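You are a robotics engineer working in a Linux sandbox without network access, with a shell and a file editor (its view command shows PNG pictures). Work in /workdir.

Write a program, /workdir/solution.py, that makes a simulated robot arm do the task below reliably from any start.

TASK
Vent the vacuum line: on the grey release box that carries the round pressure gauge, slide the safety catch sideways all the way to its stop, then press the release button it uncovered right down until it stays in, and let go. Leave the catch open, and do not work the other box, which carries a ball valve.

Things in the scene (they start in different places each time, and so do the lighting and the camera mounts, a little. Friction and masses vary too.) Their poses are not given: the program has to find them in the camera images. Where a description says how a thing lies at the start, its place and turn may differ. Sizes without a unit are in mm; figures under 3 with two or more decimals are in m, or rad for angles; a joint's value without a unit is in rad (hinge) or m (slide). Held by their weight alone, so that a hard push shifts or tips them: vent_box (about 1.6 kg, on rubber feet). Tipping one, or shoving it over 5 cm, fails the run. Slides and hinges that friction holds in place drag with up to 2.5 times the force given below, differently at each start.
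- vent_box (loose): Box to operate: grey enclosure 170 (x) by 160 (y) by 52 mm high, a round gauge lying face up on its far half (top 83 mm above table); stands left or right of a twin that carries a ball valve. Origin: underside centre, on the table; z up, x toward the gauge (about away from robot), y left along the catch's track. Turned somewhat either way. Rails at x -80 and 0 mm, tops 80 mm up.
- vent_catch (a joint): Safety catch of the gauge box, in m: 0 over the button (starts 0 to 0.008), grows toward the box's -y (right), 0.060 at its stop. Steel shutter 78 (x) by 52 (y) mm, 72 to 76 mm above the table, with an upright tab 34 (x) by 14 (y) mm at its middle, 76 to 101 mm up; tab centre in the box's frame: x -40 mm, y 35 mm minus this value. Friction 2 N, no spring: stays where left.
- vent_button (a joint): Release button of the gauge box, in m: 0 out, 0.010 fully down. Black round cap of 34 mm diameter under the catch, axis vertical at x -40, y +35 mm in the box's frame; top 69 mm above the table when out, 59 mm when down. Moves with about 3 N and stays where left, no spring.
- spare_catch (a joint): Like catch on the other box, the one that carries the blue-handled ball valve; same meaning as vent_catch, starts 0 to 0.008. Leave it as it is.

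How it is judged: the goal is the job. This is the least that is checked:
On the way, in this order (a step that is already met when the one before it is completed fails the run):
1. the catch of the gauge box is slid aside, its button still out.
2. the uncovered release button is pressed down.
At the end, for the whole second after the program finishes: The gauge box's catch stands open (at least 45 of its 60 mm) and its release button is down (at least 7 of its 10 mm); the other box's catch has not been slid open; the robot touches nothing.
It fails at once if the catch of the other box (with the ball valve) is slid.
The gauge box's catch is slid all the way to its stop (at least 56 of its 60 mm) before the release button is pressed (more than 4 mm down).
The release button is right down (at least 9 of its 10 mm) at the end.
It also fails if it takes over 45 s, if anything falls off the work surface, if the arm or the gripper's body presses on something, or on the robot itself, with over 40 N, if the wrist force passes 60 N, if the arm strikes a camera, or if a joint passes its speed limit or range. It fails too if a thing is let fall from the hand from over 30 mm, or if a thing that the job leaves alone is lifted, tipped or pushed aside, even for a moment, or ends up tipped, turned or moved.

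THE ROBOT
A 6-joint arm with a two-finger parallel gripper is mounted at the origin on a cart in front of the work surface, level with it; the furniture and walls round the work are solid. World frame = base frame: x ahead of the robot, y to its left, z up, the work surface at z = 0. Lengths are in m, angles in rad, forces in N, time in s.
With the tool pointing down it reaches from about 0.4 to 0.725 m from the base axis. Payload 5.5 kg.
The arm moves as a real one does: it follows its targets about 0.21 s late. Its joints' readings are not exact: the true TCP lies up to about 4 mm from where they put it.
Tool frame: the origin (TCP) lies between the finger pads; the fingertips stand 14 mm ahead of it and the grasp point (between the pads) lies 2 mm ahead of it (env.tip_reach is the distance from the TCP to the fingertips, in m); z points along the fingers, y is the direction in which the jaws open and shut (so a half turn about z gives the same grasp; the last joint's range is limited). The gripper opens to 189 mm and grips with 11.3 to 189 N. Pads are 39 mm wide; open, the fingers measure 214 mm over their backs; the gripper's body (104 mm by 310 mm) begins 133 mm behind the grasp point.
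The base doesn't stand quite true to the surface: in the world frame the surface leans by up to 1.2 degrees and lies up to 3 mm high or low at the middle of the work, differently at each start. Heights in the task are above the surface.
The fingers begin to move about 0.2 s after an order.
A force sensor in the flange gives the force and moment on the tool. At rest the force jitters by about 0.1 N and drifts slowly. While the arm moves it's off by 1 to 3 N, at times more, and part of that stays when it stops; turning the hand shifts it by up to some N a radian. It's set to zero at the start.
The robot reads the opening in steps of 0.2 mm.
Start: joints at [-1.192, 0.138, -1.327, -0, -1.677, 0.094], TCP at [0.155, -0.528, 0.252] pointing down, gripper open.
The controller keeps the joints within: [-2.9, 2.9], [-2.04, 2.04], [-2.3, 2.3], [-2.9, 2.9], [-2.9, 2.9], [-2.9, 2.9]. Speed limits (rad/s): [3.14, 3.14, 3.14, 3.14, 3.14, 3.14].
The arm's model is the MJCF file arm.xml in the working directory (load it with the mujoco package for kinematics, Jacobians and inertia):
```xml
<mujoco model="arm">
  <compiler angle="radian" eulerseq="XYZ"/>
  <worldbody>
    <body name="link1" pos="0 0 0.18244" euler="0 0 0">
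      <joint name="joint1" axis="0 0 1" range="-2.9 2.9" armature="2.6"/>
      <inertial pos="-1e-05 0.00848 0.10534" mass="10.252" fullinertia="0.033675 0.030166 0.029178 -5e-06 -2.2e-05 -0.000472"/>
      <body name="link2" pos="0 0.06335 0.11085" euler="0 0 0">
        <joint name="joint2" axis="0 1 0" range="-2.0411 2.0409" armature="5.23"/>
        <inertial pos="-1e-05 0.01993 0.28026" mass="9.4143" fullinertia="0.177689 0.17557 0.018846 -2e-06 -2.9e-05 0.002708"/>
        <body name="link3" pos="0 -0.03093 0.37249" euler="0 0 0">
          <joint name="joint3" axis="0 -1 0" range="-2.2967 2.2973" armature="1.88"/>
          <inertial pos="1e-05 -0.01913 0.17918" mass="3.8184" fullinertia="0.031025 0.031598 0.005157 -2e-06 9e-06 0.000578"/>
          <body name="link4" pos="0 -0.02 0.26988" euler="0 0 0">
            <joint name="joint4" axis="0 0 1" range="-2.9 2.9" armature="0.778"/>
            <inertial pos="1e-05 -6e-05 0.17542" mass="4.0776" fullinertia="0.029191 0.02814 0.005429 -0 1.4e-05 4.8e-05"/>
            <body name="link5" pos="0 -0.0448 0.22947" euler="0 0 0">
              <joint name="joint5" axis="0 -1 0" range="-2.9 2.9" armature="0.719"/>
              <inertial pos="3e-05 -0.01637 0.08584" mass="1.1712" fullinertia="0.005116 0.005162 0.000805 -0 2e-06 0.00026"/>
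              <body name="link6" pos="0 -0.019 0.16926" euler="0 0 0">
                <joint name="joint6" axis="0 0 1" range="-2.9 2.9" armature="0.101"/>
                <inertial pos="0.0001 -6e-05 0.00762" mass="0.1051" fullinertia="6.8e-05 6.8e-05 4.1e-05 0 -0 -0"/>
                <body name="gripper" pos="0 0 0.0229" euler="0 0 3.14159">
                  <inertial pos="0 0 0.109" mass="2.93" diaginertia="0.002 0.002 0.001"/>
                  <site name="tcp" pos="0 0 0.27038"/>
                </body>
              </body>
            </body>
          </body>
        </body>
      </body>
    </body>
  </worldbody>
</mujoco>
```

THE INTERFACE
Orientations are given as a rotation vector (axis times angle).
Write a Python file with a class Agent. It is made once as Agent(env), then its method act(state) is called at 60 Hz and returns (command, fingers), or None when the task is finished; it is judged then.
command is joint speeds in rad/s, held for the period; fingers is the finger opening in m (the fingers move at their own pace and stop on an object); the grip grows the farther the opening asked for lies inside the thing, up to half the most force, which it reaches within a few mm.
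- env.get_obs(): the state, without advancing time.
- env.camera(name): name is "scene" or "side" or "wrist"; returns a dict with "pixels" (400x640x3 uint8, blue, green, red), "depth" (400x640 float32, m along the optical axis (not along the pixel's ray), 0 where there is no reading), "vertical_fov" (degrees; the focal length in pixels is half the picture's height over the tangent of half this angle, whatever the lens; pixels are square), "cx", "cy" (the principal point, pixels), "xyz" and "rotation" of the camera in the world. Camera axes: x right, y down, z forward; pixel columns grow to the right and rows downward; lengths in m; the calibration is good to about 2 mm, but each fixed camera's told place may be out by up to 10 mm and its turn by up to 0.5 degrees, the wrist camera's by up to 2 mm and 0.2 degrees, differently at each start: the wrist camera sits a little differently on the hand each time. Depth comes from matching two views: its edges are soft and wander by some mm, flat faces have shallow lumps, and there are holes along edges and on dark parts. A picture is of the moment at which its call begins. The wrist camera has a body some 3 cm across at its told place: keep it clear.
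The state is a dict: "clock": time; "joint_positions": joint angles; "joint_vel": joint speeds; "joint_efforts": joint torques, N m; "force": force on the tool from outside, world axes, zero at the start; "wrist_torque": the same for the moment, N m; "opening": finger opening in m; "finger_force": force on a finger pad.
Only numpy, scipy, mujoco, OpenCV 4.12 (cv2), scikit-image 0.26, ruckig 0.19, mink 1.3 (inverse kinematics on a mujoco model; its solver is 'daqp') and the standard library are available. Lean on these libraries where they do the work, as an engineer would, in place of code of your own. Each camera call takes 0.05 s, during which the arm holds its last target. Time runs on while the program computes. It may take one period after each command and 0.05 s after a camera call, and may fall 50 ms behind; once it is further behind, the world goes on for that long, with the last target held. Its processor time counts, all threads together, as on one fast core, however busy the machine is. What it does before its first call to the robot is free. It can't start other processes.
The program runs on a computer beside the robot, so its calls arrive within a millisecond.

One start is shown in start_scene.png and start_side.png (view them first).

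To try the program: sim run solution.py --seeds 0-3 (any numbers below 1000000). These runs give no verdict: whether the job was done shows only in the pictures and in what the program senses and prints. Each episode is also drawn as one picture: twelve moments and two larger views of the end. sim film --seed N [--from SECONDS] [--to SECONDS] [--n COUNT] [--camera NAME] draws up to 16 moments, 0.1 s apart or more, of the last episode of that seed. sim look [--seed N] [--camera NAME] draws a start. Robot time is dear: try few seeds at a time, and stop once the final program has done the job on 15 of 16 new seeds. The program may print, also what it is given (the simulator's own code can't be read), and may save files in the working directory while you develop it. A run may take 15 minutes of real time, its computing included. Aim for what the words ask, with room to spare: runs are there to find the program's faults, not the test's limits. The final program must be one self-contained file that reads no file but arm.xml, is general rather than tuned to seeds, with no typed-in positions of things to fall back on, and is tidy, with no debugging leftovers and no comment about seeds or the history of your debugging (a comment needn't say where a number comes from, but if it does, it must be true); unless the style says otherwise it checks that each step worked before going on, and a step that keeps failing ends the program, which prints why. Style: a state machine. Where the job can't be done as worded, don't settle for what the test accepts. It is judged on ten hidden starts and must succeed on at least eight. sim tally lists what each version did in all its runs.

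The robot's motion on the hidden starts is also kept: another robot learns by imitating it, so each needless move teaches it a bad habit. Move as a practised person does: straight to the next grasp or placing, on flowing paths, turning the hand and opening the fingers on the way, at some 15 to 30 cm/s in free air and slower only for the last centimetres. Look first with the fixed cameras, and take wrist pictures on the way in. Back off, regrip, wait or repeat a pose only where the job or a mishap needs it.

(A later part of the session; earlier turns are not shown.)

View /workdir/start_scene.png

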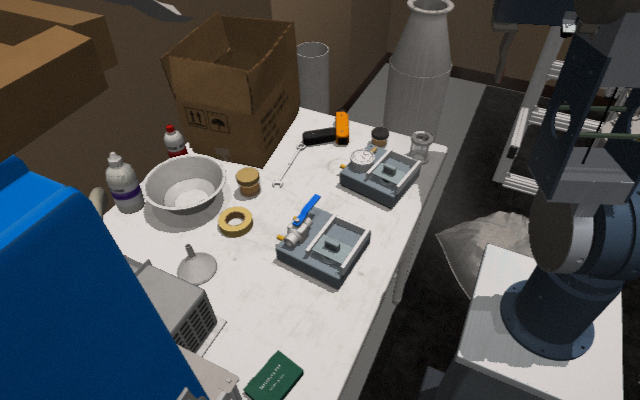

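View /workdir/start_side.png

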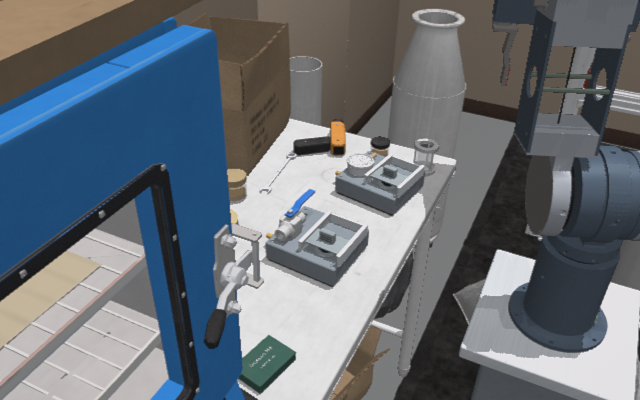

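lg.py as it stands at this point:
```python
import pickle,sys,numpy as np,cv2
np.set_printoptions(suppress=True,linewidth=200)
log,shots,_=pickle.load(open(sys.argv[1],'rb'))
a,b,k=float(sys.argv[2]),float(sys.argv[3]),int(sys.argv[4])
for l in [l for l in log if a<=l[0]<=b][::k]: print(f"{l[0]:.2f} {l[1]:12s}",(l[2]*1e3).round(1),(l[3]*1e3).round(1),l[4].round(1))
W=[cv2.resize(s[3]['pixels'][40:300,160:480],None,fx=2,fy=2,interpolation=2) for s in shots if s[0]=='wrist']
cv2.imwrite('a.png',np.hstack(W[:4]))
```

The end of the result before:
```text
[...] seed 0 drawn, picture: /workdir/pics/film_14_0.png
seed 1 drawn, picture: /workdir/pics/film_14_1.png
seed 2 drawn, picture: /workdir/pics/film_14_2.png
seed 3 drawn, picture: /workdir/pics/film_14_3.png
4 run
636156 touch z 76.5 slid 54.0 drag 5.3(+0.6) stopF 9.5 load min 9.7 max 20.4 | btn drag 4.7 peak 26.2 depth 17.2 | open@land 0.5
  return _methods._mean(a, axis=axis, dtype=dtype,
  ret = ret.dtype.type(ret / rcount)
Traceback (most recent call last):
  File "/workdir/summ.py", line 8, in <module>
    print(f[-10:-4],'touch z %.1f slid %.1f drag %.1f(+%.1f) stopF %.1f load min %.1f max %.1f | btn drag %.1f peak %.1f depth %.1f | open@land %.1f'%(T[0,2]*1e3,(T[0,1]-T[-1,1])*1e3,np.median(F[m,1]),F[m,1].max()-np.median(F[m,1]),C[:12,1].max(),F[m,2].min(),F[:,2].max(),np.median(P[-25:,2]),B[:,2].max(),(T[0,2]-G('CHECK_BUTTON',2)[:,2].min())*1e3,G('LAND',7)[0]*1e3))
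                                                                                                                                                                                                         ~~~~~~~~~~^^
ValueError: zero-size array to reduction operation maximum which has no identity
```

```bash
cd /workdir; python lg.py data/r3516050145.pkl 3.4 4.5 2;echo; python lg.py data/r3518828009.pkl 4.9 5.9 2; echo;  python lg.py data/r3514636156.pkl 4.6 7.9 3
cat > idn.py <<'E'
import pickle,numpy as np,mujoco
from scipy.optimize import least_squares
np.set_printoptions(suppress=True,linewidth=200,precision=2)
log,pics,sc=pickle.load(open('data/w.pkl','rb'))
t=np.array([l[0]['clock'] for l in log]);q=np.array([l[0]['joint_positions'] for l in log]);c=np.array([l[1] for l in log]);tau=np.array([l[0]['joint_efforts'] for l in log])
m=mujoco.MjModel.from_xml_path('arm.xml');d=mujoco.MjData(m)
g=[]
for a in q: d.qpos[:]=a;mujoco.mj_forward(m,d);g.append(d.qfrc_bias.copy())
g=np.array(g)
for i in range(215,640,5): print('%.2f'%t[i],(c[i]-c[215])[[0,1,2,4]]*1e3,(c[i]-q[i])[[0,1,2,4]]*1e3,(tau[i]-g[i])[[0,1,2,4]])
E
python idn.py
```

```text
3.40 LAND         [-39.2  60.6  80.6] [-40.   60.2  77.1] [-0.6  0.   1.1]
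3.43 LAND         [-39.2  60.6  80. ] [-40.   60.2  76.8] [-0.2  0.1  1.6]
3.47 LAND         [-39.2  60.6  79.5] [-40.   60.2  76.6] [-0.3  0.2  1.6]
3.50 LAND         [-39.1  60.6  79.1] [-40.   60.2  76.3] [-0.1  0.2  1.4]
3.53 LAND         [-39.1  60.6  78.7] [-40.   60.2  76. ] [-0.2  0.4  1.1]
3.57 LAND         [-39.1  60.6  78.3] [-40.   60.2  75.8] [0.1 0.4 0.9]
3.60 LAND         [-39.2  60.5  77.9] [-40.   60.2  75.5] [0.2 0.2 0.6]
3.63 LAND         [-39.3  60.4  77.6] [-40.   60.2  75.2] [0.5 0.1 0.8]
3.67 LAND         [-39.3  60.4  77.3] [-40.   60.2  75. ] [0.2 0.2 0.8]
3.70 LAND         [-39.4  60.3  77. ] [-40.   60.2  74.7] [0.  0.1 0.8]
3.73 LAND         [-39.5  60.3  76.7] [-40.   60.2  74.4] [-0.   0.1  0.8]
3.77 LAND         [-39.5  60.2  76.5] [-40.   60.2  74.2] [0.4 1.1 2.6]
3.80 SLIDE        [-39.5  60.2  76.4] [-40.   60.2  74.1] [0.6 4.  9.5]
3.83 SLIDE        [-39.5  60.2  76.3] [-39.9  60.   74.3] [ 0.1  4.2 13.1]
3.87 SLIDE        [-39.5  60.1  76.3] [-39.8  59.4  74.7] [-1.1  4.5 16.1]
3.90 SLIDE        [-39.5  60.   76.2] [-39.6  58.3  75.1] [-2.1  4.5 18.9]
3.93 SLIDE        [-39.5  59.9  76.2] [-39.6  56.9  75.4] [-2.8  4.7 20.2]
3.97 SLIDE        [-39.5  59.8  76.1] [-39.5  55.2  75.5] [-2.   4.5 23.6]
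4.00 SLIDE        [-39.5  59.6  75.9] [-39.5  53.6  75.5] [-0.3  4.8 32.4]
4.03 SLIDE        [-39.6  59.3  75.7] [-39.5  51.9  75.6] [ 2.1  5.  45.5]
4.07 BACK_OFF     [-39.6  58.7  75.5] [-39.5  51.9  75.7] [ 4.3  5.9 58.2]
4.10 BACK_OFF     [-39.7  57.8  75.6] [-39.5  51.9  75.9] [ 5.1  5.4 58.5]
4.13 BACK_OFF     [-39.7  56.7  75.6] [-39.5  51.9  76.5] [ 5.5  4.4 56. ]
4.17 BACK_OFF     [-39.7  55.8  75.6] [-39.5  51.9  77.6] [ 5.4  4.  55.5]
4.20 BACK_OFF     [-39.7  55.   75.6] [-39.5  51.9  79.4] [ 4.9  3.8 54.3]
4.23 BACK_OFF     [-39.7  54.3  75.7] [-39.5  51.9  81.9] [ 4.2  3.3 51.8]
4.27 BACK_OFF     [-39.7  53.8  75.8] [-39.5  51.9  85. ] [ 3.1  3.5 47.4]
4.30 BACK_OFF     [-39.6  53.3  75.9] [-39.5  51.9  88.8] [ 1.3  4.  40.2]
4.33 BACK_OFF     [-39.7  53.   76.2] [-39.5  51.9  93.2] [ 2.   3.6 28.2]
4.37 BACK_OFF     [-40.   53.1  76.6] [-39.5  51.9  98.2] [3.6 1.2 9.9]
4.40 BACK_OFF     [-40.9  53.6  77.3] [-39.5  51.9 103.4] [-0.1 -0.3 -0.1]
4.43 BACK_OFF     [-41.7  54.1  78.8] [-39.5  51.9 108.7] [-1.   0.2 -1.1]
4.47 BACK_OFF     [-42.2  54.3  81.2] [-39.5  51.9 114. ] [-1.1  0.1 -1.4]
4.50 BACK_OFF     [-42.3  54.3  84.3] [-39.5  51.9 119.4] [-0.4  0.2 -1. ]

4.90 LAND         [-40.1  55.7  79.7] [-40.   54.8  76.7] [0.2 0.2 0.4]
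4.93 LAND         [-40.   55.6  79.2] [-40.   54.8  76.4] [-0.   0.1  0.3]
4.97 LAND         [-40.   55.5  78.8] [-40.   54.8  76.2] [-0.2  0.2  0.5]
5.00 LAND         [-39.9  55.4  78.4] [-40.   54.8  75.9] [-0.2  0.2  0.1]
5.03 LAND         [-39.8  55.2  78.1] [-40.   54.8  75.6] [-0.6  0.7 -0.1]
5.07 LAND         [-39.6  55.   77.8] [-40.   54.8  75.4] [-0.5  0.2  0.2]
5.10 LAND         [-39.6  54.9  77.5] [-40.   54.8  75.1] [0.  0.1 0.1]
5.13 LAND         [-39.6  54.9  77.2] [-40.   54.8  74.8] [-0.   0.1  0.3]
5.17 LAND         [-39.6  54.8  76.9] [-40.   54.8  74.6] [-0.3  0.   0.4]
5.20 LAND         [-39.6  54.8  76.6] [-40.   54.8  74.3] [-0.5  0.6  2. ]
5.23 SLIDE        [-39.5  54.8  76.6] [-40.   54.8  74.3] [-2.4  1.   8.7]
5.27 SLIDE        [-39.5  54.8  76.5] [-39.9  54.5  74.4] [-3.4  0.7 12.8]
5.30 SLIDE        [-39.5  54.8  76.5] [-39.8  54.   74.8] [-4.5  0.5 16.1]
5.33 SLIDE        [-39.5  54.8  76.4] [-39.7  52.9  75.3] [-5.3  0.5 18.9]
5.37 SLIDE        [-39.5  54.9  76.4] [-39.6  51.4  75.6] [-6.1  0.5 21.2]
5.40 SLIDE        [-39.5  54.8  76.4] [-39.6  49.8  75.6] [-7.1  1.8 22.7]
5.43 SLIDE        [-39.4  54.7  76.3] [-39.6  48.1  75.7] [-9.4  5.1 25.1]
5.47 SLIDE        [-39.4  54.3  76.2] [-39.6  46.5  75.7] [-12.    5.4  29.7]
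5.50 SLIDE        [-39.4  53.6  76.1] [-39.6  44.8  75.8] [-16.    5.4  38.2]
5.53 SLIDE        [-39.3  52.9  76. ] [-39.6  43.1  75.9] [-20.6   5.3  46.7]
5.57 BACK_OFF     [-39.3  51.9  76. ] [-39.6  43.1  75.9] [-23.7   5.6  48.9]
5.60 BACK_OFF     [-39.2  50.7  76. ] [-39.6  43.1  76.2] [-22.2   5.9  47.6]
5.63 BACK_OFF     [-39.1  49.5  76. ] [-39.6  43.1  76.7] [-20.    5.2  44.8]
5.67 BACK_OFF     [-39.1  48.3  76. ] [-39.6  43.1  77.9] [-20.4   4.6  43.7]
5.70 BACK_OFF     [-39.1  47.3  76.1] [-39.6  43.1  79.7] [-20.5   4.2  42.9]
5.73 BACK_OFF     [-39.   46.6  76.1] [-39.6  43.1  82.2] [-19.2   4.3  40.3]
5.77 BACK_OFF     [-38.9  46.   76.2] [-39.6  43.1  85.3] [-15.3   4.1  32.8]
5.80 BACK_OFF     [-38.6  45.6  76.4] [-39.6  43.1  89.1] [-12.2   4.3  22. ]
5.83 BACK_OFF     [-38.3  45.3  76.7] [-39.6  43.1  93.5] [-4.8  3.5  7.7]
5.87 BACK_OFF     [-38.5  44.7  77. ] [-39.6  43.1  98.4] [0.9 0.5 0.4]
5.90 BACK_OFF     [-39.5  43.6  77.5] [-39.6  43.1 103.7] [ 1.4  0.5 -0.2]

4.60 LAND         [-41.4  53.9  78.7] [-40.   52.9  77.2] [0.6 0.2 0.8]
4.65 LAND         [-41.1  53.7  78.2] [-40.   52.9  76.8] [ 0.4 -0.1  1.1]
4.70 LAND         [-40.8  53.6  77.9] [-40.   52.9  76.4] [ 0.4 -0.5  1.5]
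4.75 LAND         [-40.6  53.5  77.6] [-40.   52.9  76. ] [ 0.5 -0.2  1.7]
4.80 LAND         [-40.4  53.4  77.3] [-40.   52.9  75.6] [ 0.3 -0.2  1.2]
4.85 LAND         [-40.3  53.4  77.1] [-40.   52.9  75.2] [ 0.5 -0.1  1.3]
4.90 LAND         [-40.   53.2  76.8] [-40.   52.9  74.8] [0.2 0.1 1.4]
4.95 LAND         [-39.8  53.2  76.6] [-40.   52.9  74.4] [-1.   0.7  4.7]
5.00 SLIDE        [-39.8  53.2  76.5] [-40.   52.9  74.5] [-3.1 -0.  11. ]
5.05 SLIDE        [-39.8  53.2  76.5] [-39.9  52.2  74.9] [-3.8 -1.  13.6]
5.10 SLIDE        [-39.8  53.2  76.4] [-39.8  50.5  75.4] [-4.4 -1.4 16.5]
5.15 SLIDE        [-39.8  53.2  76.4] [-39.8  48.2  75.5] [-4.7 -1.  16.7]
5.20 SLIDE        [-39.7  53.1  76.5] [-39.8  45.7  75.5] [-6.7  3.2 14.2]
5.25 SLIDE        [-39.5  52.5  76.6] [-39.8  43.2  75.4] [-5.5  5.3 11.2]
5.30 SLIDE        [-39.5  51.2  76.6] [-39.8  40.7  75.4] [-4.7  5.8  9.5]
5.35 SLIDE        [-39.5  49.4  76.6] [-39.8  38.2  75.3] [-5.1  5.7  8.8]
5.40 SLIDE        [-39.5  47.3  76.6] [-39.8  35.7  75.2] [-5.3  5.7  8.8]
5.45 SLIDE        [-39.5  45.1  76.6] [-39.8  33.2  75.1] [-4.9  5.2  8.8]
5.50 SLIDE        [-39.5  42.7  76.6] [-39.8  30.7  75. ] [-5.   4.9  9.2]
5.55 SLIDE        [-39.5  40.4  76.5] [-39.8  28.2  75. ] [-5.   5.1 10.3]
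5.60 SLIDE        [-39.4  37.9  76.5] [-39.8  25.7  74.9] [-5.6  4.9 10.7]
5.65 SLIDE        [-39.4  35.5  76.5] [-39.8  23.2  74.8] [-6.5  5.  11.4]
5.70 SLIDE        [-39.5  33.   76.5] [-39.8  20.7  74.8] [-5.7  5.5 12.3]
5.75 SLIDE        [-39.4  30.6  76.5] [-39.8  18.2  74.7] [-5.5  5.4 13.1]
5.80 SLIDE        [-39.4  28.1  76.5] [-39.8  15.7  74.6] [-6.3  5.4 13.3]
5.85 SLIDE        [-39.4  25.6  76.4] [-39.8  13.2  74.6] [-6.7  5.5 13.6]
5.90 SLIDE        [-39.4  23.1  76.4] [-39.8  10.7  74.6] [-6.4  5.1 14.9]
5.95 SLIDE        [-39.4  20.7  76.4] [-39.8   8.2  74.5] [-6.5  5.7 15.2]
6.00 SLIDE        [-39.4  18.2  76.4] [-39.8   5.9  74.5] [-7.1  5.9 16.2]
6.05 SLIDE        [-39.4  15.7  76.4] [-39.8   4.5  74.5] [-7.8  5.5 16. ]
6.10 SLIDE        [-39.4  13.3  76.4] [-39.8   3.8  74.4] [-8.2  5.8 16.2]
6.15 SLIDE        [-39.4  11.   76.4] [-39.8   3.4  74.4] [-8.   4.9 16.4]
6.20 SLIDE        [-39.5   9.1  76.3] [-39.8   3.   74.4] [-7.9  4.7 17.3]
6.25 SLIDE        [-39.5   7.7  76.3] [-39.8   2.6  74.4] [-7.7  4.3 17.5]
6.30 SLIDE        [-39.5   6.6  76.3] [-39.8   2.2  74.3] [-8.3  4.4 17.7]
6.35 SLIDE        [-39.5   5.8  76.3] [-39.8   1.8  74.3] [-8.5  5.  18.6]
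6.40 SLIDE        [-39.5   5.1  76.3] [-39.8   1.4  74.3] [-8.4  5.1 18.7]
6.45 SLIDE        [-39.5   4.6  76.3] [-39.8   1.   74.3] [-8.8  5.1 19.1]
6.50 SLIDE        [-39.5   4.   76.3] [-39.8   0.6  74.3] [-8.9  5.  19.6]
6.55 SLIDE        [-39.5   3.6  76.3] [-39.8   0.2  74.3] [-8.7  4.8 19.7]
6.60 SLIDE        [-39.5   3.1  76.3] [-39.8  -0.2  74.3] [-8.8  4.9 19.8]
6.65 SLIDE        [-39.5   2.7  76.3] [-39.8  -0.6  74.3] [-9.1  5.3 19.9]
6.70 SLIDE        [-39.5   2.3  76.3] [-39.8  -1.   74.3] [-8.9  5.5 20. ]
6.75 SLIDE        [-39.5   1.9  76.3] [-39.8  -1.4  74.3] [-9.1  5.4 20.1]
6.80 SLIDE        [-39.5   1.5  76.3] [-39.8  -1.8  74.3] [-9.4  5.1 20. ]
6.85 SLIDE        [-39.5   1.1  76.3] [-39.8  -2.2  74.3] [-9.4  5.3 19.9]
6.90 SLIDE        [-39.5   0.7  76.3] [-39.8  -2.6  74.3] [-9.7  5.2 20.2]
6.95 SLIDE        [-39.5   0.3  76.3] [-39.8  -3.   74.3] [-9.8  5.2 20.4]
7.00 SLIDE        [-39.5  -0.1  76.3] [-39.8  -3.4  74.3] [-9.9  5.5 20.1]
7.05 SLIDE        [-39.3  -0.3  76.3] [-39.8  -3.8  74.3] [-7.7  6.2 18.7]
7.10 SLIDE        [-39.2  -0.5  76.3] [-39.8  -4.2  74.3] [-7.1  7.3 17.8]
7.15 SLIDE        [-39.   -0.7  76.3] [-39.8  -4.6  74.3] [-6.3  7.9 17.1]
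7.20 CHECK_CATCH  [-38.9  -1.   76.3] [-39.8  -4.8  74.3] [-5.4  8.6 16.6]
7.25 CHECK_CATCH  [-38.8  -1.3  76.4] [-39.8  -4.8  74.5] [-4.4  9.1 15.7]
7.30 CHECK_CATCH  [-38.7  -1.6  76.3] [-39.8  -4.8  75.6] [-3.3  8.7 15.4]
7.35 CHECK_CATCH  [-38.6  -1.8  76.4] [-39.8  -4.8  77.7] [-2.5  9.5 14.1]
7.40 CHECK_CATCH  [-38.6  -2.   76.4] [-39.8  -4.8  80.4] [-1.9  7.1 10.8]
7.45 CHECK_CATCH  [-38.4  -2.2  76.6] [-39.8  -4.8  83.1] [-1.3  2.6  4.2]
7.50 CHECK_CATCH  [-38.4  -2.7  76.9] [-39.8  -4.7  85. ] [1.3 1.4 0.6]
7.55 CHECK_CATCH  [-39.3  -4.2  77.3] [-39.8  -4.   85.9] [1.  1.5 0.8]
7.60 CHECK_CATCH  [-40.4  -6.   77.9] [-39.8  -2.   86. ] [0.7 0.8 0.7]
7.65 CHECK_CATCH  [-41.3  -7.3  78.6] [-39.8   1.4  86. ] [-0.1 -0.4 -0. ]
7.70 CHECK_CATCH  [-41.2  -7.1  80.1] [-39.8   6.3  86. ] [-0.5 -0.7 -0.7]
7.75 CHECK_CATCH  [-40.1  -5.5  82.7] [-39.9  12.1  86. ] [-0.6 -0.8  0.2]
7.80 CHECK_CATCH  [-39.   -2.7  85. ] [-39.9  18.2  86. ] [ 0.6 -0.9  2.1]
7.85 CHECK_CATCH  [-38.4   1.   86.3] [-39.9  24.   86. ] [ 0.9 -0.9  2.3]
7.90 CHECK_CATCH  [-38.2   5.5  86.8] [-40.   28.8  86. ] [ 0.5 -0.7  2.3]
3.63 [0. 0. 0. 0.] [ 0.21  0.45 -0.38  0.06] [ 10.23 -24.07 -23.39   3.71]
3.77 [-0.   -0.02 -0.74  0.72] [ 0.1   0.44 -1.09  0.74] [ 10.25 -24.07 -23.41   3.71]
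3.85 [-0.   -0.17 -5.16  4.99] [ 0.07  0.32 -5.39  4.92] [ 10.24 -23.87 -23.76   3.79]
3.93 [ -0.    -0.5  -15.06  14.56] [  0.04   0.04 -14.27  13.47] [ 10.25 -23.28 -24.67   3.97]
4.02 [ -0.    -1.02 -30.53  29.51] [  0.03  -0.29 -26.12  24.84] [ 10.25 -22.76 -25.68   4.17]
4.10 [ -0.    -1.68 -50.42  48.74] [  0.02  -0.67 -38.28  36.55] [ 10.25 -22.56 -26.39   4.31]
4.18 [ -0.    -2.42 -72.73  70.31] [  0.01  -1.04 -48.2   46.08] [ 10.25 -22.74 -26.67   4.36]
4.27 [ -0.    -3.17 -95.04  91.87] [  0.    -1.28 -53.83  51.55] [ 10.26 -23.22 -26.47   4.29]
4.35 [  -0.     -3.83 -114.93  111.1 ] [  0.02  -1.37 -54.08  51.89] [ 10.25 -23.85 -25.87   4.18]
4.43 [  -0.     -4.34 -130.4   126.06] [  0.01  -1.26 -48.86  46.94] [ 10.24 -24.53 -24.95   4.  ]
4.52 [  -0.     -4.67 -140.3   135.62] [  0.01  -0.98 -39.12  37.64] [ 10.24 -25.1  -23.9    3.8 ]
4.60 [  -0.     -4.82 -144.72  139.9 ] [  0.01  -0.62 -26.89  25.93] [ 10.24 -25.47 -22.93   3.64]
4.68 [  -0.     -4.85 -145.46  140.61] [  0.01  -0.21 -15.33  14.8 ] [ 10.23 -25.52 -22.31   3.53]
4.77 [  -0.     -4.85 -145.46  140.61] [-0.    0.12 -7.7   7.39] [ 10.23 -25.21 -22.31   3.53]
4.85 [  -0.     -4.85 -145.46  140.61] [ 0.01  0.33 -3.75  3.47] [ 10.22 -24.63 -22.8    3.6 ]
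4.93 [  -0.     -4.85 -145.46  140.61] [ 0.01  0.46 -1.92  1.59] [ 10.22 -24.26 -23.15   3.65]
5.02 [  -0.     -4.85 -145.46  140.61] [-0.01  0.52 -1.07  0.72] [ 10.22 -24.12 -23.32   3.69]
5.10 [  -0.     -4.85 -145.46  140.61] [ 0.01  0.52 -0.69  0.3 ] [ 10.21 -24.05 -23.38   3.7 ]
5.18 [  -0.     -4.85 -145.46  140.61] [ 0.01  0.53 -0.5   0.11] [ 10.2  -23.87 -23.41   3.71]
5.27 [  -0.     -4.85 -145.46  140.61] [ 0.    0.54 -0.41  0.05] [ 10.2  -23.68 -23.42   3.71]
5.40 [  -0.     -4.85 -145.46  140.61] [ 0.    0.51 -0.36 -0.  ] [ 10.2  -23.38 -23.43   3.71]
5.48 [  -0.     -4.85 -145.46  140.61] [ 0.03  0.53 -0.34  0.01] [ 10.19 -23.19 -23.44   3.71]
5.57 [  -0.     -4.85 -145.46  140.61] [ 0.    0.54 -0.31 -0.01] [ 10.19 -23.   -23.43   3.71]
5.65 [  -0.     -4.85 -145.46  140.61] [ 0.    0.53 -0.32 -0.01] [ 10.18 -22.8  -23.45   3.71]
5.73 [  -0.     -4.85 -145.46  140.61] [ 0.01  0.52 -0.32  0.  ] [ 10.18 -22.63 -23.47   3.71]
5.82 [  -0.     -4.85 -145.46  140.61] [ 0.    0.54 -0.32  0.01] [ 10.18 -22.44 -23.48   3.72]
5.90 [  -0.     -4.85 -145.46  140.61] [ 0.02  0.53 -0.31 -0.01] [ 10.16 -22.26 -23.49   3.71]
5.98 [  -0.     -4.85 -145.46  140.61] [ 0.    0.54 -0.33 -0.01] [ 10.16 -22.07 -23.52   3.71]
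6.07 [  -0.     -4.85 -145.46  140.61] [ 0.02  0.54 -0.3   0.  ] [ 10.16 -21.87 -23.52   3.71]
6.15 [  -0.     -4.85 -145.46  140.61] [-0.01  0.55 -0.32  0.01] [ 10.15 -21.69 -23.54   3.7 ]
6.23 [  -0.     -4.85 -145.46  140.61] [-0.    0.53 -0.32 -0.01] [ 10.15 -21.51 -23.55   3.72]
6.32 [  -0.     -4.85 -145.46  140.61] [ 0.01  0.52 -0.32 -0.01] [ 10.15 -21.32 -23.57   3.71]
6.40 [  -0.     -4.85 -145.46  140.61] [-0.01  0.52 -0.33  0.  ] [ 10.14 -21.13 -23.59   3.71]
6.48 [  -0.     -4.85 -145.46  140.61] [ 0.01  0.53 -0.32  0.  ] [ 10.13 -20.95 -23.6    3.71]
6.57 [  -0.     -4.85 -145.46  140.61] [ 0.    0.53 -0.32  0.01] [ 10.13 -20.75 -23.6    3.71]
6.65 [  -0.     -4.85 -145.46  140.61] [ 0.    0.53 -0.32  0.  ] [ 10.12 -20.57 -23.61   3.72]
6.73 [  -0.     -4.85 -145.46  140.61] [ 0.01  0.53 -0.31 -0.01] [ 10.12 -20.47 -23.63   3.71]
6.82 [  -0.     -4.85 -145.46  140.61] [ 0.01  0.53 -0.32 -0.  ] [ 10.13 -20.48 -23.63   3.71]
6.90 [  -0.     -4.85 -145.46  140.61] [ 0.01  0.54 -0.31 -0.02] [ 10.12 -20.49 -23.63   3.71]
7.03 [  -0.12   -4.92 -145.53  140.61] [-0.11  0.48 -0.39 -0.01] [ 10.12 -20.49 -23.63   3.71]
7.12 [  -1.99   -5.99 -146.64  140.65] [-1.98 -0.63 -1.49  0.03] [  9.63 -20.91 -23.83   3.71]
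7.20 [  -7.42   -9.1  -149.84  140.74] [-7.41 -3.73 -4.7   0.11] [  3.51 -26.32 -26.44   3.72]
7.28 [ -16.92  -14.54 -155.45  140.91] [-16.89  -8.36  -9.12   0.28] [-13.91 -25.69 -23.7    3.81]
7.37 [ -29.99  -22.03 -163.18  141.15] [-26.94 -13.34 -14.14   0.53] [-14.56 -25.87 -24.14   3.97]
7.45 [ -45.41  -30.86 -172.29  141.43] [-34.72 -17.78 -18.85   0.8 ] [-14.26 -25.98 -24.41   4.27]
7.53 [ -61.54  -40.1  -181.82  141.71] [-39.39 -20.78 -22.06   0.53] [-13.75 -25.82 -24.54   3.47]
7.62 [ -76.61  -48.74 -190.72  141.98] [-40.36 -21.73 -23.18   0.52] [-13.   -25.3  -24.46   3.65]
7.70 [ -89.04  -55.86 -198.07  142.21] [-37.49 -20.47 -21.93   0.59] [-12.16 -24.61 -24.28   3.72]
7.78 [ -97.74  -60.84 -203.21  142.36] [-31.2  -17.15 -18.54   0.55] [-11.29 -23.82 -24.01   3.76]
7.87 [-102.38  -63.5  -205.95  142.45] [-22.65 -12.42 -13.71   0.43] [-10.61 -23.09 -23.71   3.82]
7.95 [-103.71  -64.27 -206.74  142.47] [-13.72  -7.43  -8.53   0.31] [-10.2  -22.6  -23.43   3.85]
8.03 [-103.75  -64.29 -206.76  142.47] [-6.95 -3.57 -4.55  0.17] [-10.22 -22.51 -23.28   3.84]
8.12 [-103.75  -64.29 -206.76  142.47] [-3.2  -1.44 -2.31  0.07] [-10.68 -22.88 -23.29   3.79]
8.20 [-103.75  -64.29 -206.76  142.47] [-1.45 -0.42 -1.21 -0.  ] [-11.17 -23.24 -23.35   3.75]
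8.28 [-103.75  -64.29 -206.76  142.47] [-0.71  0.04 -0.71 -0.04] [-11.43 -23.44 -23.39   3.74]
8.37 [-103.75  -64.29 -206.76  142.47] [-0.39  0.25 -0.46 -0.03] [-11.56 -23.52 -23.4    3.73]
8.45 [-103.75  -64.29 -206.76  142.47] [-0.24  0.35 -0.38 -0.03] [-11.6  -23.56 -23.41   3.71]
8.53 [-103.75  -64.29 -206.76  142.47] [-0.22  0.39 -0.33 -0.05] [-12.13 -23.58 -23.41   3.69]
8.67 [-103.69  -64.32 -206.8   142.48] [-0.15  0.41 -0.36 -0.01] [-12.56 -23.58 -23.42   3.68]
8.75 [-101.53  -65.38 -208.36  142.98] [ 2.01 -0.65 -1.91  0.47] [-12.52 -23.66 -23.47   3.68]
8.83 [ -94.04  -69.07 -213.76  144.69] [ 9.49 -4.15 -7.05  2.19] [ -5.86 -24.23 -23.87   3.93]
8.92 [ -79.99  -76.   -223.9   147.91] [ 23.4   -9.99 -15.62   4.96] [ 14.1  -25.23 -24.4    3.76]
9.00 [ -59.9  -85.9 -238.4  152.5] [ 38.85 -17.   -25.81   7.97] [ 14.2  -26.04 -25.05   3.74]
9.08 [ -35.55  -97.9  -255.97  158.07] [ 52.03 -23.54 -35.44  11.02] [ 14.17 -26.36 -25.48   3.78]
9.17 [  -9.5  -110.75 -274.78  164.03] [ 60.98 -28.31 -42.46  13.25] [ 13.61 -26.21 -25.69   3.77]
9.25 [  15.42 -123.03 -292.76  169.73] [ 64.26 -30.32 -45.47  14.23] [ 12.61 -25.64 -25.59   3.78]
9.33 [  36.53 -133.43 -307.99  174.56] [ 61.26 -29.19 -43.86  13.78] [ 11.45 -24.77 -25.21   3.78]
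9.42 [  51.88 -141.   -319.07  178.07] [ 52.44 -25.1  -37.93  11.94] [ 10.24 -23.74 -24.63   3.78]
9.50 [  60.65 -145.32 -325.4   180.08] [ 39.39 -18.84 -28.77   9.09] [  9.15 -22.75 -23.94   3.77]
9.58 [  63.67 -146.81 -327.58  180.77] [ 24.91 -11.82 -18.44   5.85] [  8.42 -22.01 -23.33   3.76]
9.67 [  63.87 -146.91 -327.72  180.81] [13.03 -6.01 -9.89  3.15] [  8.28 -21.77 -22.95   3.75]
9.75 [  63.87 -146.91 -327.72  180.81] [ 6.14 -2.61 -4.87  1.52] [  8.91 -22.18 -23.01   3.73]
9.83 [  63.87 -146.91 -327.72  180.81] [ 2.8  -0.99 -2.38  0.68] [  9.64 -22.7  -23.2    3.71]
9.92 [  63.87 -146.91 -327.72  180.81] [ 1.35 -0.2  -1.24  0.3 ] [ 10.07 -23.01 -23.33   3.7 ]
10.00 [  63.87 -146.91 -327.72  180.81] [ 0.72  0.11 -0.73  0.12] [ 10.27 -23.16 -23.4    3.7 ]
10.08 [  63.87 -146.91 -327.72  180.81] [ 0.44  0.27 -0.52  0.03] [ 10.37 -23.22 -23.42   3.7 ]
10.17 [  63.87 -146.91 -327.72  180.81] [ 0.3   0.37 -0.4   0.  ] [ 10.4  -23.25 -23.43   3.7 ]
10.25 [  63.86 -146.91 -327.72  180.81] [ 0.22  0.41 -0.35 -0.01] [ 10.41 -23.26 -23.44   3.7 ]
10.38 [  62.91 -146.8  -327.53  180.72] [-0.84  0.56 -0.13 -0.09] [ 10.4  -23.26 -23.44   3.7 ]
10.47 [  58.32 -146.31 -326.6   180.29] [-5.44  1.04  0.8  -0.53] [  7.57 -22.85 -23.05   3.65]
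10.55 [  47.91 -145.18 -324.48  179.31] [-15.85   2.16   2.91  -1.52] [ -8.25 -20.09 -20.64   3.36]
10.63 [  30.23 -143.26 -320.9   177.63] [-31.57   4.09   6.49  -3.2 ] [-14.83 -12.56 -13.92   2.51]
10.72 [   4.48 -140.47 -315.67  175.2 ] [-49.19   6.88  11.71  -5.64] [-15.47   2.48  -0.28   0.71]
10.80 [ -29.55 -136.79 -308.77  171.98] [-68.26  10.56  18.63  -8.85] [-16.1   26.4   23.03  -2.45]
10.88 [ -71.55 -132.24 -300.25  168.01] [-87.95  13.14  24.09 -11.75] [-16.73  23.54  25.56  -4.11]
```

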